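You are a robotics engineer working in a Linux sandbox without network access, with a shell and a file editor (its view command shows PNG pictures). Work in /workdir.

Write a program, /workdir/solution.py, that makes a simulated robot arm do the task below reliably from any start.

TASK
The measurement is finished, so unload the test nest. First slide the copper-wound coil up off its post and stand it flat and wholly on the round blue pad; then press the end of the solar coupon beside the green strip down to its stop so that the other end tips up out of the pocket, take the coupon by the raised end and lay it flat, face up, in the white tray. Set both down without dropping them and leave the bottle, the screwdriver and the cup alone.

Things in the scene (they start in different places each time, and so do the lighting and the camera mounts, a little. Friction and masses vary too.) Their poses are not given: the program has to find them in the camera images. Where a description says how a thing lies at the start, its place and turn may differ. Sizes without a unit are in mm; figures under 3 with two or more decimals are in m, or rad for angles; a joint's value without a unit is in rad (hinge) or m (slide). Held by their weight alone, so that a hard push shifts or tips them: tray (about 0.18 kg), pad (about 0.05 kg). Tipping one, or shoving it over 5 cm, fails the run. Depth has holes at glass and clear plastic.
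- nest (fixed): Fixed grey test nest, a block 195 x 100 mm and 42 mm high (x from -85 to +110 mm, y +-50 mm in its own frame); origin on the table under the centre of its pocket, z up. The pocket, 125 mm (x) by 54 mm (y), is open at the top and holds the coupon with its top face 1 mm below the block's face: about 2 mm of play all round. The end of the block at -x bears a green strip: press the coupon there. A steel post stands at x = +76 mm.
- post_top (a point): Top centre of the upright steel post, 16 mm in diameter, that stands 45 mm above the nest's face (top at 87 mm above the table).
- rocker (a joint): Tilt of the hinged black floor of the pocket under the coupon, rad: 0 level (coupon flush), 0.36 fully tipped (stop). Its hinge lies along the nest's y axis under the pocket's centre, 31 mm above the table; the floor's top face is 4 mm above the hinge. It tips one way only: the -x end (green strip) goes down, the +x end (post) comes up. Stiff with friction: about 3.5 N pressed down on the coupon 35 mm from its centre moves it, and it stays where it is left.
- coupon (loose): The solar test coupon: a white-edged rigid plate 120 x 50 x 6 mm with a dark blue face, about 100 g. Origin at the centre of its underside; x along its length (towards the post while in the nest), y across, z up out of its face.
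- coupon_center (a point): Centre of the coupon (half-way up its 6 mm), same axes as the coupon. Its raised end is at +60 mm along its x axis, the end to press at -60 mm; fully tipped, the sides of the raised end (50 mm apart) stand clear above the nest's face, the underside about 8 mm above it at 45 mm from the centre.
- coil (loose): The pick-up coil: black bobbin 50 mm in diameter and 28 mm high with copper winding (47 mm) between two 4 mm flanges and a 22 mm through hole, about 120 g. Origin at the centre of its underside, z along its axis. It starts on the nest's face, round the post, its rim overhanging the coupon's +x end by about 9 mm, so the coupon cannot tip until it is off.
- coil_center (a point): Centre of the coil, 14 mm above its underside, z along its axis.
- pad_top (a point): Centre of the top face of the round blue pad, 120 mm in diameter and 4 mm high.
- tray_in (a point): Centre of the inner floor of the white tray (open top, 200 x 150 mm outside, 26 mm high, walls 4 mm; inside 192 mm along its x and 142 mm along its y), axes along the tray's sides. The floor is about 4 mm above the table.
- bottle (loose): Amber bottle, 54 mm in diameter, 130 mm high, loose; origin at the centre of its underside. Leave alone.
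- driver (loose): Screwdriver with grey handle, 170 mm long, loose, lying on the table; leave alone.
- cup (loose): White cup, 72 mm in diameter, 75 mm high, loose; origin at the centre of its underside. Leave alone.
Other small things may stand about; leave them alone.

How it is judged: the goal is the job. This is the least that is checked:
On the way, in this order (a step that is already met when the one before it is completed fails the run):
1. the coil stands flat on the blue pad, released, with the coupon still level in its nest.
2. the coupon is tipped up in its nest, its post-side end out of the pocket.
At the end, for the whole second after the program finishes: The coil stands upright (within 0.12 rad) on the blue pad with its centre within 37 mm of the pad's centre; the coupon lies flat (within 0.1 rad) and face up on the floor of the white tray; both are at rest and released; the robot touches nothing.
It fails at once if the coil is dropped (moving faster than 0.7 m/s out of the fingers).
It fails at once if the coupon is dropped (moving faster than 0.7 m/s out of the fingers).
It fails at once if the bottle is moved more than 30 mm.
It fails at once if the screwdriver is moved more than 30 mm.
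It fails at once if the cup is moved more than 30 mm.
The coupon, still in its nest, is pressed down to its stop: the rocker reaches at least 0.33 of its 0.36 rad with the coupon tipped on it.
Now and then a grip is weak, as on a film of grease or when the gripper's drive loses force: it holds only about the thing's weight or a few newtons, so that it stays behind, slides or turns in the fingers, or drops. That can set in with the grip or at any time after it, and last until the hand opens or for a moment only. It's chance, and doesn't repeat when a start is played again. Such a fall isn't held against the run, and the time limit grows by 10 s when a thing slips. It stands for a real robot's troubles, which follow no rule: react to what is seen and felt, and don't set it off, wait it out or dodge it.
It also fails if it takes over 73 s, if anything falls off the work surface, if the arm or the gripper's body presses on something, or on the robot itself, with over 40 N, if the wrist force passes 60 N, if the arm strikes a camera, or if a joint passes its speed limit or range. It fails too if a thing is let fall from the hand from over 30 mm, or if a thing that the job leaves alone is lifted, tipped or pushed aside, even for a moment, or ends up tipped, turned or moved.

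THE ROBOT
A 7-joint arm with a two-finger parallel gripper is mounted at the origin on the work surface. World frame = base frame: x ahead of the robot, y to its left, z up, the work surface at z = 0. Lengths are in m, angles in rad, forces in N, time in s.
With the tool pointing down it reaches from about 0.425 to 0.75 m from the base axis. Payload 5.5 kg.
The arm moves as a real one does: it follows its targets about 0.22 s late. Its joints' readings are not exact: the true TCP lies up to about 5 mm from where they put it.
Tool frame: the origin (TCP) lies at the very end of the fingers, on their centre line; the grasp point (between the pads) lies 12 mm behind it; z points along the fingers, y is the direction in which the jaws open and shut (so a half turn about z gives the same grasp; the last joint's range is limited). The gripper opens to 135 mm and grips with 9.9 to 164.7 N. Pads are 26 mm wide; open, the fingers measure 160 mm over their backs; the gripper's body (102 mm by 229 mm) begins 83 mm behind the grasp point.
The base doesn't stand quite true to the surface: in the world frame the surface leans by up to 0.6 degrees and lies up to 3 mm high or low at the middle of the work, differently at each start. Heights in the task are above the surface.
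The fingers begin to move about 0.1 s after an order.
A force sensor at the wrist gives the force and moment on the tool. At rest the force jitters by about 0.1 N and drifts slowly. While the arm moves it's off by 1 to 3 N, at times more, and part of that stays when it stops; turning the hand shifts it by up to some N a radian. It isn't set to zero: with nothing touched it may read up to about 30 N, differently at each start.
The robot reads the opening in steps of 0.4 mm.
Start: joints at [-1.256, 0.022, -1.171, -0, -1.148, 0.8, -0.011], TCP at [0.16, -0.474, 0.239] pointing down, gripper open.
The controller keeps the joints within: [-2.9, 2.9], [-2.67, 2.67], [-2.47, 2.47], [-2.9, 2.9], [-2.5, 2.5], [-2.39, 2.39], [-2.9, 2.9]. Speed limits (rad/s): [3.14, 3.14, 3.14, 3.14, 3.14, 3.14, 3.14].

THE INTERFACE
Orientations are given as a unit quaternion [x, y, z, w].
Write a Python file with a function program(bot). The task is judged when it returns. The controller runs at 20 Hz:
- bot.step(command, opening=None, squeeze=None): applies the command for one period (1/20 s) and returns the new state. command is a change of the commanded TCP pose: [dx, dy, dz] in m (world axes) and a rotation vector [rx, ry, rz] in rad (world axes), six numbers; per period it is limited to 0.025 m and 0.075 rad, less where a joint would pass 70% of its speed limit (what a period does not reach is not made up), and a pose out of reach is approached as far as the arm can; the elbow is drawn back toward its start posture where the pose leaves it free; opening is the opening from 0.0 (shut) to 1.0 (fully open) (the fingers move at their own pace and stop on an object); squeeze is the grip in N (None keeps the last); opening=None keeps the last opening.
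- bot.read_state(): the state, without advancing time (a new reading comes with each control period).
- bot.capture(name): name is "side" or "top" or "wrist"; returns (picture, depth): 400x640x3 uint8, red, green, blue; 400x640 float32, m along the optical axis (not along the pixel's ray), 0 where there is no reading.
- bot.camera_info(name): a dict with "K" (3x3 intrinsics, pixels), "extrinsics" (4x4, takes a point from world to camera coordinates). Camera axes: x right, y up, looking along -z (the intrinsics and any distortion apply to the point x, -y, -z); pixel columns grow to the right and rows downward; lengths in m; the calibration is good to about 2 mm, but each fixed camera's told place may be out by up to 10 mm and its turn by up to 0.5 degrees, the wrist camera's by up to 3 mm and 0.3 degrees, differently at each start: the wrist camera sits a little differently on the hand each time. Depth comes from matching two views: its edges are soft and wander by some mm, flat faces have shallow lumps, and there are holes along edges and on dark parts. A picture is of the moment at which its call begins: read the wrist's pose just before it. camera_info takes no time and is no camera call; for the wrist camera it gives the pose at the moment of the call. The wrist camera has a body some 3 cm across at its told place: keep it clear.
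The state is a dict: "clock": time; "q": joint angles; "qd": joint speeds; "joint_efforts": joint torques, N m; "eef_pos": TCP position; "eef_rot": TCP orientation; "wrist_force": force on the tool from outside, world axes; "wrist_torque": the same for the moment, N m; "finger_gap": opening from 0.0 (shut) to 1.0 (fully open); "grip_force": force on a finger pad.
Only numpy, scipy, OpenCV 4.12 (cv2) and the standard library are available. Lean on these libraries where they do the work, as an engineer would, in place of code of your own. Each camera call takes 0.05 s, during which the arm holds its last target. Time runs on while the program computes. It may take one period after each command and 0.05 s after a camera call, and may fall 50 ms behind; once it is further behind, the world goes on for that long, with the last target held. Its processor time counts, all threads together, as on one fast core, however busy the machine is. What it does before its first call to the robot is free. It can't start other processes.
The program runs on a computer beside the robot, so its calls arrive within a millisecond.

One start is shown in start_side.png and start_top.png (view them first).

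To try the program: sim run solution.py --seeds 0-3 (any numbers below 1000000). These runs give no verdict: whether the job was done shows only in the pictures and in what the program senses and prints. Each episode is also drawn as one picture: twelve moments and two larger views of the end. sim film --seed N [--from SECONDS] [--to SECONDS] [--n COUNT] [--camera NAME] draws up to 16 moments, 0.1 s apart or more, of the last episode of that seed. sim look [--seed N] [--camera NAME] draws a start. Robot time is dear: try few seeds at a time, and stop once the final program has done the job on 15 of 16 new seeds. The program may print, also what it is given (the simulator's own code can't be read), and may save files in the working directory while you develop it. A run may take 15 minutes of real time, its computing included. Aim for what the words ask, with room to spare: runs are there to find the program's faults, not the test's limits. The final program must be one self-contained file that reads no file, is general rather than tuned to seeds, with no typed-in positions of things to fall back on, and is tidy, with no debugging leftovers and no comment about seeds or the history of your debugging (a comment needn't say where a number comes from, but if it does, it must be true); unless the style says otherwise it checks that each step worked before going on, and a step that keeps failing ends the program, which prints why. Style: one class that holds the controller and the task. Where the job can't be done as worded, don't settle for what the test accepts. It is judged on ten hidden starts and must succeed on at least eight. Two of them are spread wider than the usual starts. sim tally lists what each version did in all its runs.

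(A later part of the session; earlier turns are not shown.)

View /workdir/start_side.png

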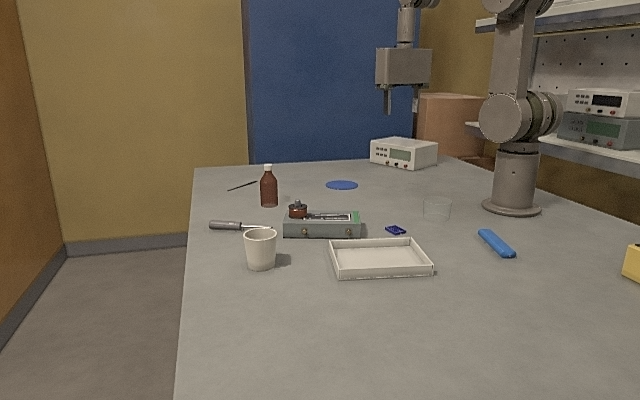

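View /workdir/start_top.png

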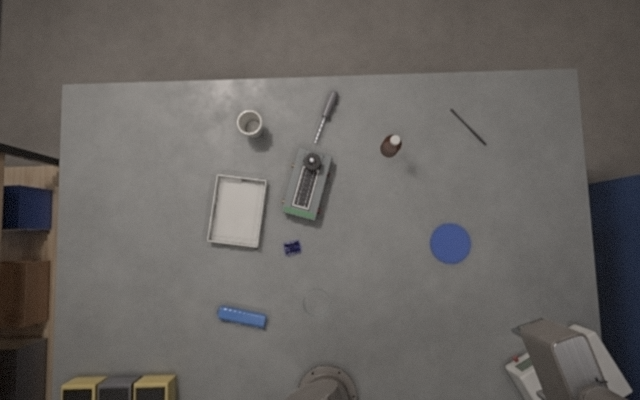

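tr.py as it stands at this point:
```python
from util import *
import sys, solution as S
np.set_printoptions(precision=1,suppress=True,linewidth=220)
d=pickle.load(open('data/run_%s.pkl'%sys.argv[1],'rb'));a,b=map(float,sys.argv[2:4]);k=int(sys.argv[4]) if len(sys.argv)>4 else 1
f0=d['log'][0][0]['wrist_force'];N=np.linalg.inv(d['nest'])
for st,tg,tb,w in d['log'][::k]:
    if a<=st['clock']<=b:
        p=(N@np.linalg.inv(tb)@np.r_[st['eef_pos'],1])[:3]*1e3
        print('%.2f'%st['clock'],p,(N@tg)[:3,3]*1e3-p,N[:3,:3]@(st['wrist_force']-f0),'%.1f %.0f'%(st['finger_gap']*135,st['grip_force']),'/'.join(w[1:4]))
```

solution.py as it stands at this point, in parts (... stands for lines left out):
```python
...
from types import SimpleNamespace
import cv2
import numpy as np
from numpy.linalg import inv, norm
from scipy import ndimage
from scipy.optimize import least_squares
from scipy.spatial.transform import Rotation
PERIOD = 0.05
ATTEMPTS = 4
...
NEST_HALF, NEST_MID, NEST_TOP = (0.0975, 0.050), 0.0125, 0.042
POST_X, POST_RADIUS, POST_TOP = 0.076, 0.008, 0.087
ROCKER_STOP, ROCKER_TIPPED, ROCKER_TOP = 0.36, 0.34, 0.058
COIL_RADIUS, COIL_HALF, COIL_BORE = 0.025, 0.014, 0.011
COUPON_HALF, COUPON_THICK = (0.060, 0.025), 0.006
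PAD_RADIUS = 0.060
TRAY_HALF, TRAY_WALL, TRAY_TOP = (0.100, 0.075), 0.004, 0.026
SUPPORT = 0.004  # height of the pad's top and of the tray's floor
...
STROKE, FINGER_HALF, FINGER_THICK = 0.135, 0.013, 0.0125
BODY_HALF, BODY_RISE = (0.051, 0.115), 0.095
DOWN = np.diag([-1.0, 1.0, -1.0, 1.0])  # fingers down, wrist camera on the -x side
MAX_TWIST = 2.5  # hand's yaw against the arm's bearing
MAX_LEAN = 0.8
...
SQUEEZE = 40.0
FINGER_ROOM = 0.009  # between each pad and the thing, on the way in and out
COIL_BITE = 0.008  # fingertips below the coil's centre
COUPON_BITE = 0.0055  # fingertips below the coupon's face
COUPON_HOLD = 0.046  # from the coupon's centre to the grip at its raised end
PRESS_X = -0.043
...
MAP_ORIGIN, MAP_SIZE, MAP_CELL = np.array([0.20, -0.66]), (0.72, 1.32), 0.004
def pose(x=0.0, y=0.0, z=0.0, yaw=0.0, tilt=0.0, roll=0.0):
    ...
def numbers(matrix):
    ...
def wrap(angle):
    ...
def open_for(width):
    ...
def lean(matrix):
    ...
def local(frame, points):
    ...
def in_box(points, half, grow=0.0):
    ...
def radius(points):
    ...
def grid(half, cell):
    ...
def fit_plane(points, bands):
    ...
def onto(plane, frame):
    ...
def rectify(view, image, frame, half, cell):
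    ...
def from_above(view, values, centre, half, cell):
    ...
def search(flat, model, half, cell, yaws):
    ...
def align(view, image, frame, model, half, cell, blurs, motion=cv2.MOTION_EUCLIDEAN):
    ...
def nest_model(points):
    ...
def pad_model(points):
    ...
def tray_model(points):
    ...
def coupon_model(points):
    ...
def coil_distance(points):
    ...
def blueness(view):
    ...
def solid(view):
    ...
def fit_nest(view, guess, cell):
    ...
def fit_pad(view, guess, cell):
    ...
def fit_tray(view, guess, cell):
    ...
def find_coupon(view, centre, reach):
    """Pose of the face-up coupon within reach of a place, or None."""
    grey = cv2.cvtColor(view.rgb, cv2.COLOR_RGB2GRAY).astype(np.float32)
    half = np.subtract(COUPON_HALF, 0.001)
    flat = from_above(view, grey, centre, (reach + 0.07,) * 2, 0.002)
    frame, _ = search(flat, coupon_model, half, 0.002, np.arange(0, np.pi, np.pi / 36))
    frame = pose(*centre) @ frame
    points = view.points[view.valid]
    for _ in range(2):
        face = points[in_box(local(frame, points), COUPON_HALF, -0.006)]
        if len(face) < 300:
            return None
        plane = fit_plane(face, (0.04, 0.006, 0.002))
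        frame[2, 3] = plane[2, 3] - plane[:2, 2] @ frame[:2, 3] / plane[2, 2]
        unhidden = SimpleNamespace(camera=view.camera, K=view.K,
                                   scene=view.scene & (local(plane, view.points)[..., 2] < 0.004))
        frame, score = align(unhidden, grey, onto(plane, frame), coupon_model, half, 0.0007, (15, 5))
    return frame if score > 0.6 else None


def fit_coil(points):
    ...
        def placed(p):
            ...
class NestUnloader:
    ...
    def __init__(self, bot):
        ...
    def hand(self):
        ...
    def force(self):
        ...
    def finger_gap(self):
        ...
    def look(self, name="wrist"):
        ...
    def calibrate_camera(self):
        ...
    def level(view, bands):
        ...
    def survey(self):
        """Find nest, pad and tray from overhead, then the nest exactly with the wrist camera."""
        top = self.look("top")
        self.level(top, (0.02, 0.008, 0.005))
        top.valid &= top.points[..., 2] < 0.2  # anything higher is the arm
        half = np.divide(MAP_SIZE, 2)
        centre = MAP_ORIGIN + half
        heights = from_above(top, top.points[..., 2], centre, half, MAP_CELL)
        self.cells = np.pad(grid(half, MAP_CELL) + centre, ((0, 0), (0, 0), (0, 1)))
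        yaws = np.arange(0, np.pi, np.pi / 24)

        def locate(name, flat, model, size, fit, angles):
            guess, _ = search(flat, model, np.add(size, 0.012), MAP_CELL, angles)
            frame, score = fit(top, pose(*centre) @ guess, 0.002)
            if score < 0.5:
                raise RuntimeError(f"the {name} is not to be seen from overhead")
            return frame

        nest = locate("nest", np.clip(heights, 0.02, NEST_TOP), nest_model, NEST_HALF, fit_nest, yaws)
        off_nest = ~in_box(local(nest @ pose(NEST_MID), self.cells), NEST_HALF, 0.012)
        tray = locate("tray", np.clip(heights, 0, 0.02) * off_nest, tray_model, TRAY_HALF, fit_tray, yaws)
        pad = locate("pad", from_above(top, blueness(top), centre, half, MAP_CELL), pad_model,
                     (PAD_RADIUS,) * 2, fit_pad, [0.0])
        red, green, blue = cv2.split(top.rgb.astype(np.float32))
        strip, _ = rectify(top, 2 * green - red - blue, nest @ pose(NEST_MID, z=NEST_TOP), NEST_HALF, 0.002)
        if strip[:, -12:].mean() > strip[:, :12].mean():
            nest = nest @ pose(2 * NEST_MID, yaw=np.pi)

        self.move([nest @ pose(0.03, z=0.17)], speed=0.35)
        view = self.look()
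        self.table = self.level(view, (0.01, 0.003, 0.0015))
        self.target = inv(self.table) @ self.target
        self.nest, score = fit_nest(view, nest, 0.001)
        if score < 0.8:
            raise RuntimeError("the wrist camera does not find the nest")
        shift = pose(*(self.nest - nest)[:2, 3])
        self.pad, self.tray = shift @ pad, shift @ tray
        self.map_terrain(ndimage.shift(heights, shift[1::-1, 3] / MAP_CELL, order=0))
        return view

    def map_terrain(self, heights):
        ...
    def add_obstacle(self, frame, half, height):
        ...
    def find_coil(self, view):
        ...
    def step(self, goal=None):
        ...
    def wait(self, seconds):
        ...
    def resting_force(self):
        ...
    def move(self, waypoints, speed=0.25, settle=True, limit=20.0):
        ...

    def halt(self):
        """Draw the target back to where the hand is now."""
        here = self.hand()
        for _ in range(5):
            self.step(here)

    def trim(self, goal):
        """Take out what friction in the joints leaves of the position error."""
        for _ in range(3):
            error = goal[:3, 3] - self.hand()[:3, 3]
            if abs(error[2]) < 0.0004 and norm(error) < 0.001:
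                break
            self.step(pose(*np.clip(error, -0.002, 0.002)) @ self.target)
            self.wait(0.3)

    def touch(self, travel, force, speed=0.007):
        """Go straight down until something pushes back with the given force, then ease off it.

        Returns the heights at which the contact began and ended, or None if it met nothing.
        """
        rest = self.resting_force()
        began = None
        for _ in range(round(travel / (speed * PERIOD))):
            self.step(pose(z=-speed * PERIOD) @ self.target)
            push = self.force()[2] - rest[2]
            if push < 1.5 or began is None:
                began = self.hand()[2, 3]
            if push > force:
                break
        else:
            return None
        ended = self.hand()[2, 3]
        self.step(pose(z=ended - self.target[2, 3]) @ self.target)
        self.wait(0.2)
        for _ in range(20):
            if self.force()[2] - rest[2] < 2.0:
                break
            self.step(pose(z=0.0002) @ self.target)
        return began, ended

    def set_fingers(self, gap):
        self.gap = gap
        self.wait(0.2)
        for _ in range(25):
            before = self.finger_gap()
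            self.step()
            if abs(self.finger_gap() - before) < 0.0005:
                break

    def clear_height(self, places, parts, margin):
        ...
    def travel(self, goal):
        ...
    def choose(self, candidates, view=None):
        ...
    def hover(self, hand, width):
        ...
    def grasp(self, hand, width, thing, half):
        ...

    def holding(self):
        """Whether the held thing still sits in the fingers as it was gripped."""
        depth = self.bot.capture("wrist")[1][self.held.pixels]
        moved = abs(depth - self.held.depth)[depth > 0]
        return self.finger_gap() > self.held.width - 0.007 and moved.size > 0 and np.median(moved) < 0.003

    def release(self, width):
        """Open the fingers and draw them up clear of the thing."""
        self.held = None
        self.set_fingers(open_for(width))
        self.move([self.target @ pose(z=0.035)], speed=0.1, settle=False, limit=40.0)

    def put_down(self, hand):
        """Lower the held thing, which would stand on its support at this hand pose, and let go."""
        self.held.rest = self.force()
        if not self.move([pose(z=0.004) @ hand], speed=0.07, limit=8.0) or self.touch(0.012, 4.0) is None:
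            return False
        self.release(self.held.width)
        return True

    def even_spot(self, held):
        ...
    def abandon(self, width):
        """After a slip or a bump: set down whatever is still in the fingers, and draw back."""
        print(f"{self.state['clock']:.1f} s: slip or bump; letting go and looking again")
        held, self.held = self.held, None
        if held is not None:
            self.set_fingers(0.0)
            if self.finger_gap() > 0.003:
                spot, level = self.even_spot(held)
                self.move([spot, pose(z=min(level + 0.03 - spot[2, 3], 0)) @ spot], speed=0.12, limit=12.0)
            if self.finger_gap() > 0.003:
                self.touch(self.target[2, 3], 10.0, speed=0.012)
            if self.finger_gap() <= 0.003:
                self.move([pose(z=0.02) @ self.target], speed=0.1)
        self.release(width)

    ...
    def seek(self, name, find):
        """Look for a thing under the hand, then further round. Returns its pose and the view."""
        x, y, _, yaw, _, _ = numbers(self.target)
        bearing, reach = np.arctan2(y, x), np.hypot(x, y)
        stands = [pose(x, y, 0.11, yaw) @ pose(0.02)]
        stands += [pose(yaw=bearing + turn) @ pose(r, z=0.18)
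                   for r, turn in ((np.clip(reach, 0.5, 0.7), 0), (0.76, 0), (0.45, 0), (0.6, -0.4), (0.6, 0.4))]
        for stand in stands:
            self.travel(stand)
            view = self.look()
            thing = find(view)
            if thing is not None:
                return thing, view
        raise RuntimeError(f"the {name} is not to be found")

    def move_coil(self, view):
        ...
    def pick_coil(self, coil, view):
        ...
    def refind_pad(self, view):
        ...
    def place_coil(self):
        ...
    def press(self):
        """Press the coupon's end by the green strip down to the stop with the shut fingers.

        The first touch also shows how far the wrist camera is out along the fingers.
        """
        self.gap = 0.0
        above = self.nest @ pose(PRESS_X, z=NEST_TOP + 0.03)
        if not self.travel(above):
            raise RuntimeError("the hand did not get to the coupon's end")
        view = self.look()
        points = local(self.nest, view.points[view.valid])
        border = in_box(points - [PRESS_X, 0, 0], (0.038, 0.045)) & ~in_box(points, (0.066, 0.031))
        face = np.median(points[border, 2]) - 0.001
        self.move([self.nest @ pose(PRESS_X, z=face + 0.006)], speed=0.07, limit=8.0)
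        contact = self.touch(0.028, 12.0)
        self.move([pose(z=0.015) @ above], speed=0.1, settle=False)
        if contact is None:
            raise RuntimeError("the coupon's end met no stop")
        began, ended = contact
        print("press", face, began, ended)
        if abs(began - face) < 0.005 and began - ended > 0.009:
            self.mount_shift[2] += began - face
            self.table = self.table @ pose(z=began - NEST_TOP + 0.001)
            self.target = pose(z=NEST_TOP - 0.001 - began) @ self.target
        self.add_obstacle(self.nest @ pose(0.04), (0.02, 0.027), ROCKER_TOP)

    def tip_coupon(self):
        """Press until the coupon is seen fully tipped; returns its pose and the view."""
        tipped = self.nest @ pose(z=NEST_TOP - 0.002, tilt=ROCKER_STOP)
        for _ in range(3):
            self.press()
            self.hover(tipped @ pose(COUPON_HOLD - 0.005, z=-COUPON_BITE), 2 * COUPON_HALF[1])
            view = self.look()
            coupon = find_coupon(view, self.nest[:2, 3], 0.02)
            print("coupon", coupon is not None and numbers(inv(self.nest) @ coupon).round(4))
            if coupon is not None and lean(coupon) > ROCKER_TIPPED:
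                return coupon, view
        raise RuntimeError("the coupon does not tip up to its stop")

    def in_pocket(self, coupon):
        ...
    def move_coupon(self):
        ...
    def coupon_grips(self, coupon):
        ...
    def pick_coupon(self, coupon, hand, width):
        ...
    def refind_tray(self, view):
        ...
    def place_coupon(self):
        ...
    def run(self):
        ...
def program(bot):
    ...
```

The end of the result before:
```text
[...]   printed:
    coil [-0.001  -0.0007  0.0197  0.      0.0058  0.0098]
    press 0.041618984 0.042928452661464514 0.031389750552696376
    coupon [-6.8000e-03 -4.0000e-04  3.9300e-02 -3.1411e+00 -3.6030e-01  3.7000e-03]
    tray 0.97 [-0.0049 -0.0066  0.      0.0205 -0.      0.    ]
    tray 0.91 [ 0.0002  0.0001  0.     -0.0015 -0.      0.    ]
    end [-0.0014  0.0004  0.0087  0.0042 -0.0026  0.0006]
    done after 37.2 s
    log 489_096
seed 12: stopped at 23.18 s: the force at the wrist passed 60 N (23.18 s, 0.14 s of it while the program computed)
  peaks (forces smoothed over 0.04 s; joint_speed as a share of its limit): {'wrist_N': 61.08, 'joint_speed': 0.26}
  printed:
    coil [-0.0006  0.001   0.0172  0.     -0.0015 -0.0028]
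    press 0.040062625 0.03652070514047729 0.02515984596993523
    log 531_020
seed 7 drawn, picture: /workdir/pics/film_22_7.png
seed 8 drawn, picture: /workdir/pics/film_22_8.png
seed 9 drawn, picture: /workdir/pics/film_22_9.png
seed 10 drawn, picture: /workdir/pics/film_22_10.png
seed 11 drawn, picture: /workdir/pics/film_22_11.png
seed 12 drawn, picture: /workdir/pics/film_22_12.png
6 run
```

```bash
cd /workdir; python3 tr.py 531_020 20.6 24; echo; python3 tr.py 489_096 33.6 36; echo;  python3 tr.py 489_096 11.5 14 2
```

```text
20.64 [-42.8  -0.6  27.7] [-0.2  0.6 -2. ] [-2.7  0.4  4.6] 0.4 3 touch/press/tip_coupon
20.69 [-42.8  -0.6  27.4] [-0.2  0.6 -2. ] [-3.1  0.1  4.4] 0.4 3 touch/press/tip_coupon
20.74 [-42.8  -0.6  27. ] [-0.2  0.6 -2. ] [-3.   0.   4.5] 0.4 3 touch/press/tip_coupon
20.79 [-42.8  -0.6  26.7] [-0.2  0.6 -2. ] [-2.9 -0.   4.4] 0.4 3 touch/press/tip_coupon
20.84 [-42.8  -0.6  26.3] [-0.2  0.6 -1.9] [-3.1 -0.1  4.3] 0.4 3 touch/press/tip_coupon
20.89 [-42.8  -0.6  26. ] [-0.2  0.6 -2. ] [-3.1 -0.2  4.1] 0.4 3 touch/press/tip_coupon
20.94 [-42.8  -0.6  25.6] [-0.2  0.6 -2. ] [-3.3 -0.   4.4] 0.4 3 touch/press/tip_coupon
20.99 [-42.8  -0.6  25.4] [-0.2  0.6 -2.1] [-4.1 -0.5  9.1] 0.4 5 touch/press/tip_coupon
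21.04 [-42.8  -0.6  25.3] [-0.2  0.6 -2.3] [-4.9 -0.7 12. ] 0.4 6 touch/press/tip_coupon
21.09 [-42.8  -0.6  25.2] [-0.2  0.6 -2.5] [-5.5 -0.9 15.1] 0.4 8 touch/press/tip_coupon
21.14 [-42.7  -0.6  25.1] [-0.3  0.6  0.1] [-6.3 -1.5 18. ] 0.4 10 touch/press/tip_coupon
21.19 [-42.7  -0.5  25. ] [-0.3  0.5  0.1] [-6.5 -1.6 18.4] 0.4 10 wait/touch/press
21.24 [-42.7  -0.5  25. ] [-0.3  0.5  0.1] [-6.4 -1.6 18.5] 0.4 10 wait/touch/press
21.29 [-42.7  -0.5  25. ] [-0.3  0.5  0.1] [-6.5 -1.6 18.5] 0.4 10 wait/touch/press
21.34 [-42.7  -0.5  25. ] [-0.3  0.5  0.1] [-6.5 -1.6 18.5] 0.4 10 wait/touch/press
21.39 [-42.7  -0.5  25. ] [-0.3  0.5  0.3] [-6.5 -1.6 18.5] 0.4 10 touch/press/tip_coupon
21.44 [-42.7  -0.5  25. ] [-0.3  0.5  0.5] [-6.5 -1.7 18.5] 0.4 10 touch/press/tip_coupon
21.49 [-42.7  -0.5  25. ] [-0.3  0.5  0.7] [-6.4 -1.5 18.4] 0.4 10 touch/press/tip_coupon
21.54 [-42.7  -0.5  25. ] [-0.3  0.5  0.9] [-6.5 -1.6 18.5] 0.4 10 touch/press/tip_coupon
21.59 [-42.7  -0.5  25. ] [-0.3  0.5  1.1] [-6.4 -1.6 18.6] 0.4 10 touch/press/tip_coupon
21.64 [-42.7  -0.5  25. ] [-0.3  0.5  1.3] [-6.4 -1.6 18.6] 0.4 10 touch/press/tip_coupon
21.69 [-42.7  -0.6  25. ] [-0.3  0.6  1.5] [-6.5 -1.7 18.6] 0.4 10 touch/press/tip_coupon
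21.74 [-42.7  -0.5  25. ] [-0.3  0.5  1.7] [-6.4 -1.6 18.5] 0.4 10 touch/press/tip_coupon
21.79 [-42.7  -0.5  25. ] [-0.3  0.5  1.9] [-6.5 -1.6 18.5] 0.4 10 touch/press/tip_coupon
21.84 [-42.7  -0.5  25. ] [-0.3  0.5  2.1] [-6.4 -1.6 18.6] 0.4 10 touch/press/tip_coupon
21.89 [-42.7  -0.5  25. ] [-0.3  0.5  2.3] [-6.5 -1.6 18.5] 0.4 10 touch/press/tip_coupon
21.94 [-42.7  -0.5  25. ] [-0.3  0.5  2.5] [-6.4 -1.7 18.6] 0.4 10 touch/press/tip_coupon
21.99 [-42.7  -0.5  25. ] [-0.3  0.5  2.7] [-6.5 -1.7 18.5] 0.4 10 touch/press/tip_coupon
22.04 [-42.7  -0.5  25. ] [-0.3  0.5  2.9] [-6.5 -1.7 18.5] 0.4 10 touch/press/tip_coupon
22.09 [-42.7  -0.5  25. ] [-0.3  0.5  3.1] [-6.4 -1.6 18.5] 0.4 10 touch/press/tip_coupon
22.14 [-42.7  -0.5  25. ] [-0.3  0.5  3.3] [-6.4 -1.6 18.5] 0.4 10 touch/press/tip_coupon
22.19 [-42.7  -0.5  25. ] [-0.3  0.5  3.5] [-6.6 -1.6 18.5] 0.4 10 touch/press/tip_coupon
22.24 [-42.7  -0.5  25. ] [-0.3  0.5  3.7] [-6.5 -1.6 18.5] 0.4 10 touch/press/tip_coupon
22.29 [-42.7  -0.5  25. ] [-0.3  0.5  3.9] [-6.4 -1.7 18.5] 0.4 10 touch/press/tip_coupon
22.34 [-42.7  -0.5  25. ] [-0.3  0.5  4.1] [-6.5 -1.6 18.6] 0.4 10 touch/press/tip_coupon
22.39 [-42.7  -0.6  25. ] [-0.3  0.6  5.8] [-6.5 -1.6 18.4] 0.4 10 move/press/tip_coupon
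22.44 [-42.7  -0.5  25. ] [-0.3  0.5  9.1] [-6.5 -1.5 18.5] 0.4 10 move/press/tip_coupon
22.49 [-42.7  -0.5  25. ] [-0.3  0.5 14.1] [-6.5 -1.5 18.5] 0.4 10 move/press/tip_coupon
22.54 [-42.6  -0.5  25.4] [-0.4  0.5 18.8] [-5.9 -1.5  6.9] 0.4 5 move/press/tip_coupon
22.59 [-41.9  -0.1  26.5] [-1.1  0.1 22.7] [ 0.4 -1.1 -0.6] 0.4 0 move/press/tip_coupon
22.64 [-41.4   0.2  29. ] [-0.5 -0.3 -2.5] [ 0.7 -0.  -1.2] 0.4 0 halt/move/press
22.69 [-41.8  -0.1  31.8] [-0.1 -0.  -5.3] [-0.1 -0.6  2.7] 0.4 0 halt/move/press
22.74 [-42.   -0.2  32. ] [ 0.1  0.1 -5.5] [-0.7 -1.3 -0.6] 0.4 0 halt/move/press
22.79 [-42.   -0.2  32. ] [ 0.1  0.1 -5.5] [-0.7 -1.3 -0.4] 0.4 0 halt/move/press
22.84 [-42.   -0.2  32. ] [ 0.1  0.1 -5.5] [-0.3 -0.7  0.5] 0.4 0 halt/move/press
22.89 [-42.5  -0.5  35.9] [ 0.6  0.4 -2.8] [ 1.  -0.4  0.6] 0.4 0 move/travel/hover
22.94 [-43.3  -0.9  35.2] [1.8 0.9 1.9] [ 0.3 -0.6  0.3] 0.4 0 move/travel/hover
22.99 [-43.7  -1.2  34.7] [4.  1.1 7.2] [ 0.1 -0.8  0.2] 4.8 0 move/travel/hover
23.04 [-43.2  -0.9  35.1] [ 6.7  0.8 12.8] [ 0.2 -0.6 -0.5] 12.9 0 move/travel/hover
23.09 [-41.8  -0.7  36.9] [ 9.7  0.6 17.8] [-0.6 -0.3 -0.2] 22.5 0 move/travel/hover
23.14 [-40.2  -0.1  39.4] [14.   0.  23.1] [ -3.9  14.2 -69.7] 30.2 39 move/travel/hover

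33.64 [194.1 197.    4.4] [-0.5 -0.4 -3.7] [ 1.5  0.8 -1.3] 49.4 40 touch/put_down/place_coupon
33.69 [194.2 197.    4.2] [-0.5 -0.4 -3.9] [ 1.5  0.9 -1.5] 49.4 40 touch/put_down/place_coupon
33.74 [194.3 197.1   4. ] [-0.6 -0.4 -4.1] [ 1.3  0.9 -1.3] 49.4 40 touch/put_down/place_coupon
33.79 [194.3 197.1   3.9] [-0.7 -0.5 -4.3] [ 1.2  0.7 -1.1] 49.4 40 touch/put_down/place_coupon
33.84 [194.4 197.1   3.7] [-0.7 -0.5 -4.4] [ 1.3  0.8 -0.7] 49.4 40 touch/put_down/place_coupon
33.89 [194.4 197.1   3.5] [-0.8 -0.5 -4.6] [ 1.4  0.6 -0.6] 49.4 40 touch/put_down/place_coupon
33.94 [194.4 197.2   3.4] [-0.8 -0.5 -4.8] [ 1.4  0.8 -0.2] 49.4 40 touch/put_down/place_coupon
33.99 [194.5 197.2   3.2] [-0.9 -0.5 -5. ] [1.3 0.7 0.1] 49.4 40 touch/put_down/place_coupon
34.04 [194.6 197.2   3. ] [-0.9 -0.6 -5.2] [0.9 0.4 0.7] 49.4 40 touch/put_down/place_coupon
34.09 [194.6 197.2   2.9] [-0.9 -0.6 -5.4] [-1.  -0.3 15.8] 49.4 40 touch/put_down/place_coupon
34.14 [194.6 197.2   2.9] [-0.9 -0.6  0. ] [-1.3 -0.4 17.7] 49.4 40 touch/put_down/place_coupon
34.19 [194.6 197.2   2.9] [-0.9 -0.6  0. ] [-1.3 -0.3 17.7] 49.4 40 wait/touch/put_down
34.24 [194.6 197.2   2.9] [-0.9 -0.6  0. ] [-1.3 -0.3 17.8] 49.4 40 wait/touch/put_down
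34.29 [194.6 197.2   2.9] [-0.9 -0.6  0. ] [ 1.9  1.2 16.9] 49.4 40 wait/touch/put_down
34.34 [194.6 197.2   2.9] [-0.9 -0.6  0. ] [ 2.3  1.4 16.9] 49.4 40 wait/touch/put_down
34.39 [194.6 197.2   2.9] [-0.9 -0.6  0.2] [ 2.3  1.5 17. ] 49.4 40 touch/put_down/place_coupon
34.44 [194.6 197.2   2.9] [-0.9 -0.6  0.4] [ 2.3  1.5 16.9] 49.4 40 touch/put_down/place_coupon
34.49 [194.6 197.2   2.9] [-0.9 -0.6  0.6] [ 2.3  1.5 17. ] 49.4 40 touch/put_down/place_coupon
34.54 [194.5 197.2   2.9] [-0.9 -0.5  0.8] [ 4.3  2.2 17.3] 49.4 40 touch/put_down/place_coupon
34.59 [194.5 197.2   2.9] [-0.9 -0.5  1. ] [ 5.1  2.5 16.9] 49.4 40 touch/put_down/place_coupon
34.64 [194.5 197.2   2.9] [-0.8 -0.5  1.2] [ 4.8  2.4 17.5] 49.4 40 touch/put_down/place_coupon
34.69 [194.4 197.1   2.8] [-0.8 -0.5  1.4] [ 4.9  2.6 18.3] 49.4 40 touch/put_down/place_coupon
34.74 [194.4 197.1   2.8] [-0.7 -0.5  1.6] [ 5.2  2.6 18.8] 49.4 40 touch/put_down/place_coupon
34.79 [194.3 197.1   2.9] [-0.7 -0.4  1.8] [ 4.7  2.4 14.7] 49.4 40 touch/put_down/place_coupon
34.84 [194.1 197.    2.9] [-0.5 -0.3  2. ] [ 4.4  2.2 14.6] 49.4 40 touch/put_down/place_coupon
34.89 [194.  196.9   2.9] [-0.3 -0.3  2.2] [ 4.1  2.1 13.5] 49.4 40 touch/put_down/place_coupon
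34.94 [193.9 196.9   2.9] [-0.3 -0.2  2.4] [ 3.9  2.  12.5] 49.4 40 touch/put_down/place_coupon
34.99 [193.8 196.8   2.9] [-0.2 -0.2  2.6] [ 3.8  2.  11.4] 49.4 40 touch/put_down/place_coupon
35.04 [193.7 196.8   2.9] [-0.1 -0.2  2.8] [ 3.7  2.1 10.6] 49.4 40 touch/put_down/place_coupon
35.09 [193.6 196.8   2.9] [ 0.  -0.1  3. ] [3.5 1.9 9.7] 49.4 40 touch/put_down/place_coupon
35.14 [193.5 196.7   2.9] [ 0.1 -0.1  3.2] [3.2 1.9 8.6] 49.4 40 touch/put_down/place_coupon
35.19 [193.4 196.7   2.9] [ 0.2 -0.   3.4] [3.  1.9 7.5] 49.4 40 touch/put_down/place_coupon
35.24 [193.4 196.6   2.9] [0.3 0.  3.5] [2.9 1.8 6.7] 49.4 40 touch/put_down/place_coupon
35.29 [193.3 196.6   2.9] [0.4 0.  3.7] [2.8 1.6 5.8] 49.4 40 touch/put_down/place_coupon
35.34 [193.2 196.6   2.9] [0.5 0.1 3.9] [2.6 1.5 4.7] 49.4 40 touch/put_down/place_coupon
35.39 [193.1 196.5   3. ] [0.6 0.1 3.9] [1.9 1.2 0.5] 49.4 40 wait/set_fingers/release
35.44 [193.  196.5   3.2] [0.6 0.2 3.7] [ 0.9  0.7 -1.1] 49.4 40 wait/set_fingers/release
35.49 [193.4 196.7   3.8] [ 0.2 -0.   3.1] [1.2 1.  0.1] 53.8 0 wait/set_fingers/release
35.54 [193.9 196.9   4.7] [-0.2 -0.2  2.2] [1.5 1.3 0.1] 61.6 0 wait/set_fingers/release
35.59 [193.7 196.8   5.4] [-0.1 -0.2  1.5] [ 1.1  1.4 -0.1] 65.6 0 set_fingers/release/put_down
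35.64 [193.7 196.8   6. ] [-0.1 -0.2  0.9] [1.1 1.2 0.2] 67.1 0 set_fingers/release/put_down
35.69 [193.8 196.8   6.4] [-0.1 -0.2  0.4] [1.4 1.3 0. ] 67.8 0 set_fingers/release/put_down
35.74 [193.8 196.9   6.8] [-0.2 -0.2  0.1] [1.6 0.8 0.4] 67.8 0 set_fingers/release/put_down
35.79 [193.9 196.9   7.1] [-0.2 -0.2  1.5] [1.2 1.1 0. ] 67.8 0 move/release/put_down
35.84 [194.  196.6   7.4] [-0.4  0.1  4.5] [1.5 0.5 0.1] 67.8 0 move/release/put_down
35.89 [194.2 196.3   7.9] [-0.6  0.4  9. ] [1.6 1.1 0.1] 67.8 0 move/release/put_down
35.94 [193.9 196.1   8.8] [-0.3  0.6 13.1] [ 1.4  0.7 -0.1] 67.8 0 move/release/put_down
35.99 [193.5 195.9  10.3] [ 0.2  0.8 16.5] [ 1.6  0.5 -0.3] 67.8 0 move/release/put_down

11.53 [ -27.7 -502.9   39.1] [ -2.4   2.1 -16.7] [ 1.5 -0.4  0.2] 48.3 40 move/put_down/place_coil
11.68 [ -29.  -501.8   30.1] [ -1.8   1.9 -14.4] [ 1.5 -0.  -1.2] 48.3 40 move/put_down/place_coil
11.82 [ -30.3 -500.7   21.1] [-0.5  0.8 -5.4] [ 1.5 -0.1 -1.3] 48.3 40 move/put_down/place_coil
11.93 [ -30.7 -500.4   18.4] [-0.2  0.5 -2.7] [ 0.9  0.4 -1.4] 48.3 40 move/put_down/place_coil
12.07 [ -30.7 -500.3   17. ] [-0.1  0.4 -1.2] [ 1.4  0.4 -0.9] 48.3 40 resting_force/touch/put_down
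12.18 [ -30.7 -500.3   16.6] [-0.1  0.4 -0.9] [ 1.1  0.3 -0.8] 48.3 40 resting_force/touch/put_down
12.28 [ -30.7 -500.3   16.4] [-0.1  0.4 -1.4] [ 1.1  0.1 -0.8] 48.3 40 touch/put_down/place_coil
12.38 [ -30.8 -500.3   16.1] [-0.   0.4 -1.8] [ 1.3  0.1 -0.9] 48.3 40 touch/put_down/place_coil
12.47 [ -30.9 -500.2   15.5] [ 0.1  0.3 -1.9] [ 1.1  0.3 -0.9] 48.3 40 touch/put_down/place_coil
12.57 [ -30.8 -500.2   14.9] [ 0.   0.3 -1.9] [ 1.3  0.2 -1.1] 48.3 40 touch/put_down/place_coil
12.68 [ -30.6 -500.4   14.2] [-0.2  0.5 -2. ] [ 1.1  0.1 -1.4] 48.3 40 touch/put_down/place_coil
12.78 [ -30.7 -500.3   13.5] [-0.1  0.4 -2. ] [ 1.1  0.1 -1.3] 48.3 40 touch/put_down/place_coil
12.88 [ -30.7 -500.3   12.8] [-0.1  0.4 -2. ] [ 1.4  0.8 -1.1] 48.3 40 touch/put_down/place_coil
12.97 [ -31.2 -500.9   12.1] [ 0.4  0.9 -2. ] [ 1.1  0.3 -1.3] 48.3 40 touch/put_down/place_coil
13.07 [ -31.2 -500.9   11.7] [0.4 1.  0.1] [-0.4  0.7  5.6] 48.3 40 touch/put_down/place_coil
13.18 [ -31.2 -501.    11.7] [0.4 1.  0.1] [-0.3  0.9  5.7] 48.3 40 wait/touch/put_down
13.28 [ -31.2 -501.    11.7] [0.4 1.  0.1] [-0.2  0.9  5.8] 48.3 40 wait/touch/put_down
13.38 [ -31.2 -501.    11.7] [0.4 1.  0.5] [-0.2  0.8  5.7] 48.3 40 touch/put_down/place_coil
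13.47 [ -31.2 -501.    11.7] [0.4 1.  0.9] [-0.3  0.9  5.7] 48.3 40 touch/put_down/place_coil
13.57 [ -31.2 -501.    11.7] [0.4 1.  1.3] [-0.3  0.9  5.6] 48.3 40 touch/put_down/place_coil
13.68 [ -31.2 -501.    11.7] [0.4 1.  1.7] [-0.3  0.9  5.6] 48.3 40 touch/put_down/place_coil
13.78 [ -31.2 -501.    11.7] [0.4 1.  2.1] [-0.3  0.8  5.6] 48.3 40 touch/put_down/place_coil
13.88 [ -31.2 -501.    11.7] [0.4 1.  2.5] [-0.3  0.9  5.6] 48.3 40 touch/put_down/place_coil
13.97 [ -31.2 -501.    11.7] [0.4 1.  2.9] [-0.2  0.9  5.7] 48.3 40 touch/put_down/place_coil
```

```bash
cd /workdir; python3 - <<'E'
s=open('solution.py').read()
def rep(a,b):
    global s
    assert s.count(a)>=1,a
    s=s.replace(a,b)
def between(a,b,new):
    global s
    i=s.index(a);j=s.index(b,i);s=s[:i]+new+s[j:]
between("    def trim(","    def touch(",'''    def trim(self, goal):
        """Take out the last of a descent that friction in the joints has held back."""
        for _ in range(2):
            short = self.hand()[2, 3] - goal[2, 3]
            if short < 0.0004:
                break
            self.step(pose(z=-min(short, 0.001)) @ self.target)
            self.wait(0.3)

    def retreat(self, rise=0.035):
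        """Draw back along the fingers. Unguarded, since coming off a contact changes the force."""
        if not self.move([self.target @ pose(z=rise)], speed=0.1, limit=np.inf):
            raise RuntimeError("the hand does not come free")

''')
rep("with the given force, then ease off it.","with the given force.")
between("                break\n        else:\n            return None","    def set_fingers",'''                ended = self.hand()[2, 3]
                self.step(pose(z=ended - self.target[2, 3]) @ self.target)
                return began, ended
        return None

''')
between("    def release(","    def put_down",'''    def release(self, width):
        """Let go and draw back. The fingers open only a little, so as not to drag what they touch."""
        self.held = None
        self.set_fingers(width + 0.005)
        self.retreat()

''')
rep("""        self.move([pose(z=0.015) @ above], speed=0.1, settle=False)
""","""        self.wait(0.2)
        self.retreat(above[2, 3] + 0.01 - self.target[2, 3])
""")
rep("abs(began - face) < 0.005","abs(began - face) < 0.006")
rep("""                self.move([pose(z=0.02) @ self.target], speed=0.1)
""","""                self.retreat(0.02)
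""")
rep("""        self.move([self.nest @ pose(PRESS_X, z=face + 0.006)], speed=0.07, limit=8.0)
        contact = self.touch(0.028, 12.0)
""","""        lowered = self.move([self.nest @ pose(PRESS_X, z=face + 0.007)], speed=0.07, limit=8.0)
        contact = self.touch(0.028, 12.0) if lowered else None
""")
rep("""        if contact is None:
            raise RuntimeError("the coupon's end met no stop")
""","""        if contact is None:
            return False
""")
rep("""(0.02, 0.027), ROCKER_TOP)
""","""(0.02, 0.027), ROCKER_TOP)
        return True
""")
rep("""            self.press()
            self.hover(tipped @ pose(COUPON_HOLD - 0.005, z=-COUPON_BITE), 2 * COUPON_HALF[1])
""","""            if not (self.press() and self.hover(tipped @ pose(COUPON_HOLD - 0.005, z=-COUPON_BITE), 2 * COUPON_HALF[1])):
                continue
""")
rep("""        self.move([nest @ pose(0.03, z=0.17)], speed=0.35)
""","""        if not self.move([nest @ pose(0.03, z=0.17)], speed=0.35):
            raise RuntimeError("the hand did not get over the nest")
""")
rep("""            self.travel(stand)
""","""            if not self.travel(stand):
                self.wait(0.3)
""")
open('solution.py','w').write(s)
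E
cat > inject.txt <<'E'
_I={}
def inject(tap,opening):
    u=tap.u; t=u.state['clock']
    if 'plan' not in _I:
        rng=np.random.default_rng(time.time_ns())
        _I['plan']=(WHAT,rng.choice(MODES),rng.uniform(*SPAN)); print('INJECT plan',_I['plan'])
    what,mode,share=_I['plan']
    if 't0' not in _I and u.held is not None and (max(u.held.half)>0.04)==(what=='coupon'):
        goal=(u.tray if what=='coupon' else u.pad)[:2,3]; h=u.hand(); o=u.held.origin
        th=(h@u.held.grip)[:2,3]; th0=(o@u.held.grip)[:2,3]
        prog=1-norm(th-goal)/norm(th0-goal)
        if (prog>share if share>0 else h[2,3]-o[2,3]>0.05*(1+share/0.15)):
            _I['t0']=t; _I['g']=u.finger_gap(); print('INJECT at',round(t,2),(local(u.nest,(h@u.held.grip)[:3,3])*1e3).round())
    if 't0' in _I and 'over' not in _I:
        if opening>0 or (mode=='blip' and t-_I['t0']>0.07) or (mode=='drop' and t-_I['t0']>0.3): _I['over']=1
        else: return (_I['g']+{'drop':0.005,'blip':0.0015,'weak':0.00045}[mode])/STROKE
    return opening
E
mk(){ (cat solution.py harness.txt; echo "WHAT='$1';MODES=$2;SPAN=$3"; cat inject.txt) > dev.py; }; declare -f mk > mk.sh
mk coupon "['drop','blip','weak']" "(-0.05,0.8)"; sim run dev.py --seeds 12-17 | grep -v -e '^    tray' -e '^    press' -e '^    coil' -e printed
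```

```text
seed 12: ran (35.92 s, 0.57 s of it while the program computed)
  peaks (forces smoothed over 0.04 s; joint_speed as a share of its limit): {'wrist_N': 28.81, 'joint_speed': 0.31}
    INJECT plan ('coupon', np.str_('weak'), 0.42335654562941805)
    coupon [-7.6000e-03 -6.0000e-04  3.9100e-02 -3.1519e+00 -3.6050e-01 -1.2000e-03]
    INJECT at 27.84 [ -23. -104.   64.]
    28.1 s: slip or bump; letting go and looking again
    end [ 0.0041  0.0108  0.0099  3.0631 -0.0034 -0.0065]
    done after 34.2 s
    log 531_020
seed 13: ran (44.78 s, 0.97 s of it while the program computed)
  peaks (forces smoothed over 0.04 s; joint_speed as a share of its limit): {'wrist_N': 17.27, 'joint_speed': 0.27}
    INJECT plan ('coupon', np.str_('drop'), 0.21173005126760847)
    coupon [-7.600e-03  1.000e-04  3.940e-02 -2.400e-03  3.594e-01 -2.500e-03]
    INJECT at 28.21 [-35. -99.  65.]
    28.5 s: slip or bump; letting go and looking again
    end [ 0.0182  0.286   0.0072  0.0261  0.0014 -0.0034]
    end [-2.000e-04  5.000e-04  1.110e-02  3.146e+00 -5.000e-04 -6.000e-03]
    done after 42.9 s
    log 587_018
seed 14: ran (34.68 s, 0.68 s of it while the program computed)
  peaks (forces smoothed over 0.04 s; joint_speed as a share of its limit): {'wrist_N': 17.6, 'joint_speed': 0.28}
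    INJECT plan ('coupon', np.str_('drop'), -0.029641514601864472)
    coupon [-6.7000e-03 -1.0000e-03  3.9400e-02 -3.1414e+00 -3.6090e-01  3.9000e-03]
    end [-0.0012 -0.0002  0.009  -0.0013 -0.0011 -0.0079]
    done after 32.9 s
    log 602_078
seed 15: ran (44.81 s, 0.96 s of it while the program computed)
  peaks (forces smoothed over 0.04 s; joint_speed as a share of its limit): {'wrist_N': 17.81, 'joint_speed': 0.37}
    INJECT plan ('coupon', np.str_('drop'), 0.5445094057856069)
    coupon [-8.1000e-03 -4.0000e-04  3.9000e-02 -3.1631e+00 -3.6120e-01  7.0000e-04]
    INJECT at 27.93 [-90. 192.  47.]
    28.2 s: slip or bump; letting go and looking again
    end [ 0.0053 -0.1069  0.0062 -0.0904  0.001  -0.0004]
    end [ 0.001  -0.0012  0.01    0.0015 -0.0025 -0.0005]
    done after 42.9 s
    log 529_004
seed 16: ran (36.72 s, 0.62 s of it while the program computed)
  peaks (forces smoothed over 0.04 s; joint_speed as a share of its limit): {'wrist_N': 19.27, 'joint_speed': 0.43}
    INJECT plan ('coupon', np.str_('weak'), 0.6746439711819398)
    coupon [-7.7000e-03 -1.1000e-03  3.9100e-02 -3.1422e+00 -3.6070e-01  4.4000e-03]
    INJECT at 28.61 [ -38. -149.   53.]
    29.1 s: slip or bump; letting go and looking again
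    end [ 0.0024  0.0012  0.0107 -0.0276  0.0025 -0.0005]
    done after 35.0 s
    log 560_029
seed 17: ran (35.18 s, 0.58 s of it while the program computed)
  peaks (forces smoothed over 0.04 s; joint_speed as a share of its limit): {'wrist_N': 18.32, 'joint_speed': 0.26}
    INJECT plan ('coupon', np.str_('weak'), 0.3190432443895687)
    coupon [-0.0067 -0.0011  0.0395  0.0018  0.3631 -0.0048]
    INJECT at 26.9 [-40.  76.  73.]
    27.6 s: slip or bump; letting go and looking again
    end [-0.0026  0.0071  0.0085 -0.0131 -0.001  -0.0001]
    done after 33.5 s
    log 542_011
seed 12 drawn, picture: /workdir/pics/film_28_12.png
seed 13 drawn, picture: /workdir/pics/film_28_13.png
seed 14 drawn, picture: /workdir/pics/film_28_14.png
seed 15 drawn, picture: /workdir/pics/film_28_15.png
seed 16 drawn, picture: /workdir/pics/film_28_16.png
seed 17 drawn, picture: /workdir/pics/film_28_17.png
6 run
```

```bash
cd /workdir; sim film --seed 17 --from 26.5 --to 33.5 --n 16 --camera wrist; python3 tr.py 542_011 26.8 33 4
```

```text
picture: /workdir/pics/part_0_17.png
26.90 [ 6.4 74.6 66.7] [-13.9  30.1 -14.5] [-0.9 -1.4  0.1] 49.4 40 move/travel/place_coupon
27.15 [-11.3 109.1  51.8] [-17.9  37.2  -9.8] [-0.1 -2.6 -1.5] 49.4 40 move/travel/place_coupon
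27.45 [-37.7 159.8  43.2] [-18.5  38.1  -2.2] [-1.5 -1.2  0.1] 49.8 3 move/travel/place_coupon
27.70 [-57.4 197.3  41.5] [-4.6 11.8 -1.1] [-2.1  0.3  0.3] 49.8 2 wait/set_fingers/abandon
27.90 [-61.7 206.7  41. ] [-0.3  2.4 -2.6] [-0.9 -0.6 -0. ] 49.8 2 move/abandon/move_coupon
28.10 [-62.5 208.2  38.7] [ 0.5  1.  -4.7] [-1.1 -0.9  0. ] 49.8 2 move/abandon/move_coupon
28.30 [-62.9 208.4  36.6] [ 0.9  0.8 -2.6] [-1.  -0.8 -0.2] 49.8 2 move/abandon/move_coupon
28.50 [-62.5 208.6  36.3] [ 0.5  0.5 -2.3] [-1.3 -0.8  0.1] 49.8 2 resting_force/touch/abandon
28.70 [-61.5 209.2  36.3] [-0.5 -0.  -4.1] [-0.2 -0.4  0.5] 49.8 2 touch/abandon/move_coupon
28.90 [-61.9 209.   33.3] [-0.1  0.2 -3.5] [-1.  -0.5 -0. ] 49.8 2 touch/abandon/move_coupon
29.10 [-62.  208.9  30.5] [-0.   0.3 -3.1] [-0.9 -0.9  0.1] 49.8 2 touch/abandon/move_coupon
29.30 [-61.9 208.8  28.1] [-0.1  0.3 -3.1] [-1.  -0.6  0.2] 49.8 2 touch/abandon/move_coupon
29.50 [-61.9 208.8  25.6] [-0.1  0.3 -3. ] [-1.  -0.6  0.8] 49.8 2 touch/abandon/move_coupon
29.70 [-61.9 208.8  23.3] [-0.1  0.4 -3.1] [-0.6 -1.1  0.7] 49.8 2 touch/abandon/move_coupon
29.90 [-62.1 209.1  20.8] [ 0.1  0.  -3. ] [-1.2 -1.1  0.2] 49.8 3 touch/abandon/move_coupon
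30.10 [-62.1 209.1  18.4] [ 0.1  0.  -3. ] [-1.1 -0.6  0.2] 49.8 3 touch/abandon/move_coupon
30.30 [-62.  209.1  16. ] [ 0.   0.1 -3. ] [-0.9 -0.6  0.1] 49.8 3 touch/abandon/move_coupon
30.50 [-62.  209.   13.6] [ 0.   0.1 -3. ] [-0.9 -0.6  0.4] 49.8 3 touch/abandon/move_coupon
30.70 [-62.  209.   11.2] [ 0.   0.2 -3. ] [-1.2 -0.5  0.2] 49.8 3 touch/abandon/move_coupon
30.90 [-62.  209.    8.8] [-0.   0.2 -3. ] [-0.6 -1.1 -0.2] 49.8 3 touch/abandon/move_coupon
31.10 [-62.  208.9   6.4] [-0.   0.2 -3. ] [-0.8 -0.9 -0.2] 49.8 3 touch/abandon/move_coupon
31.30 [-62.  208.9   4. ] [-0.   0.3 -3. ] [-1.1 -0.7  0.2] 49.8 3 touch/abandon/move_coupon
31.50 [-61.9 208.9   2.4] [-0.1  0.3 -2.6] [-4.4 -2.3 18.5] 49.8 9 wait/set_fingers/release
31.70 [-60.5 209.6   2.5] [-1.5 -0.4 -1.1] [-3.5  2.5 14.1] 54.9 7 move/retreat/release
31.90 [-60.5 209.6   2.5] [-1.5 -0.4 17.3] [-2.8  2.9 13.8] 54.9 7 move/retreat/release
32.10 [-63.1 208.6  12.8] [ 1.   0.6 22. ] [-2.  -1.5  0.8] 54.9 0 move/retreat/release
32.30 [-61.9 209.4  29.7] [-0.2 -0.2  5.1] [-0.9 -0.4  0.6] 54.9 0 move/retreat/release
32.50 [-62.1 209.4  34. ] [ 0.  -0.2  0.8] [-1.4 -0.8  0.9] 54.9 0 move/retreat/release
32.70 [-62.3 209.3  37.4] [ 0.3 -0.1 18.8] [-1.  -0.8 -1.1] 54.9 0 move/travel/seek
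32.90 [-60.9 209.8  59.6] [ 8.7 -3.3 36.6] [-2.9 -0.2 -0.9] 54.9 0 move/travel/seek
```

View /workdir/pics/part_0_17.png

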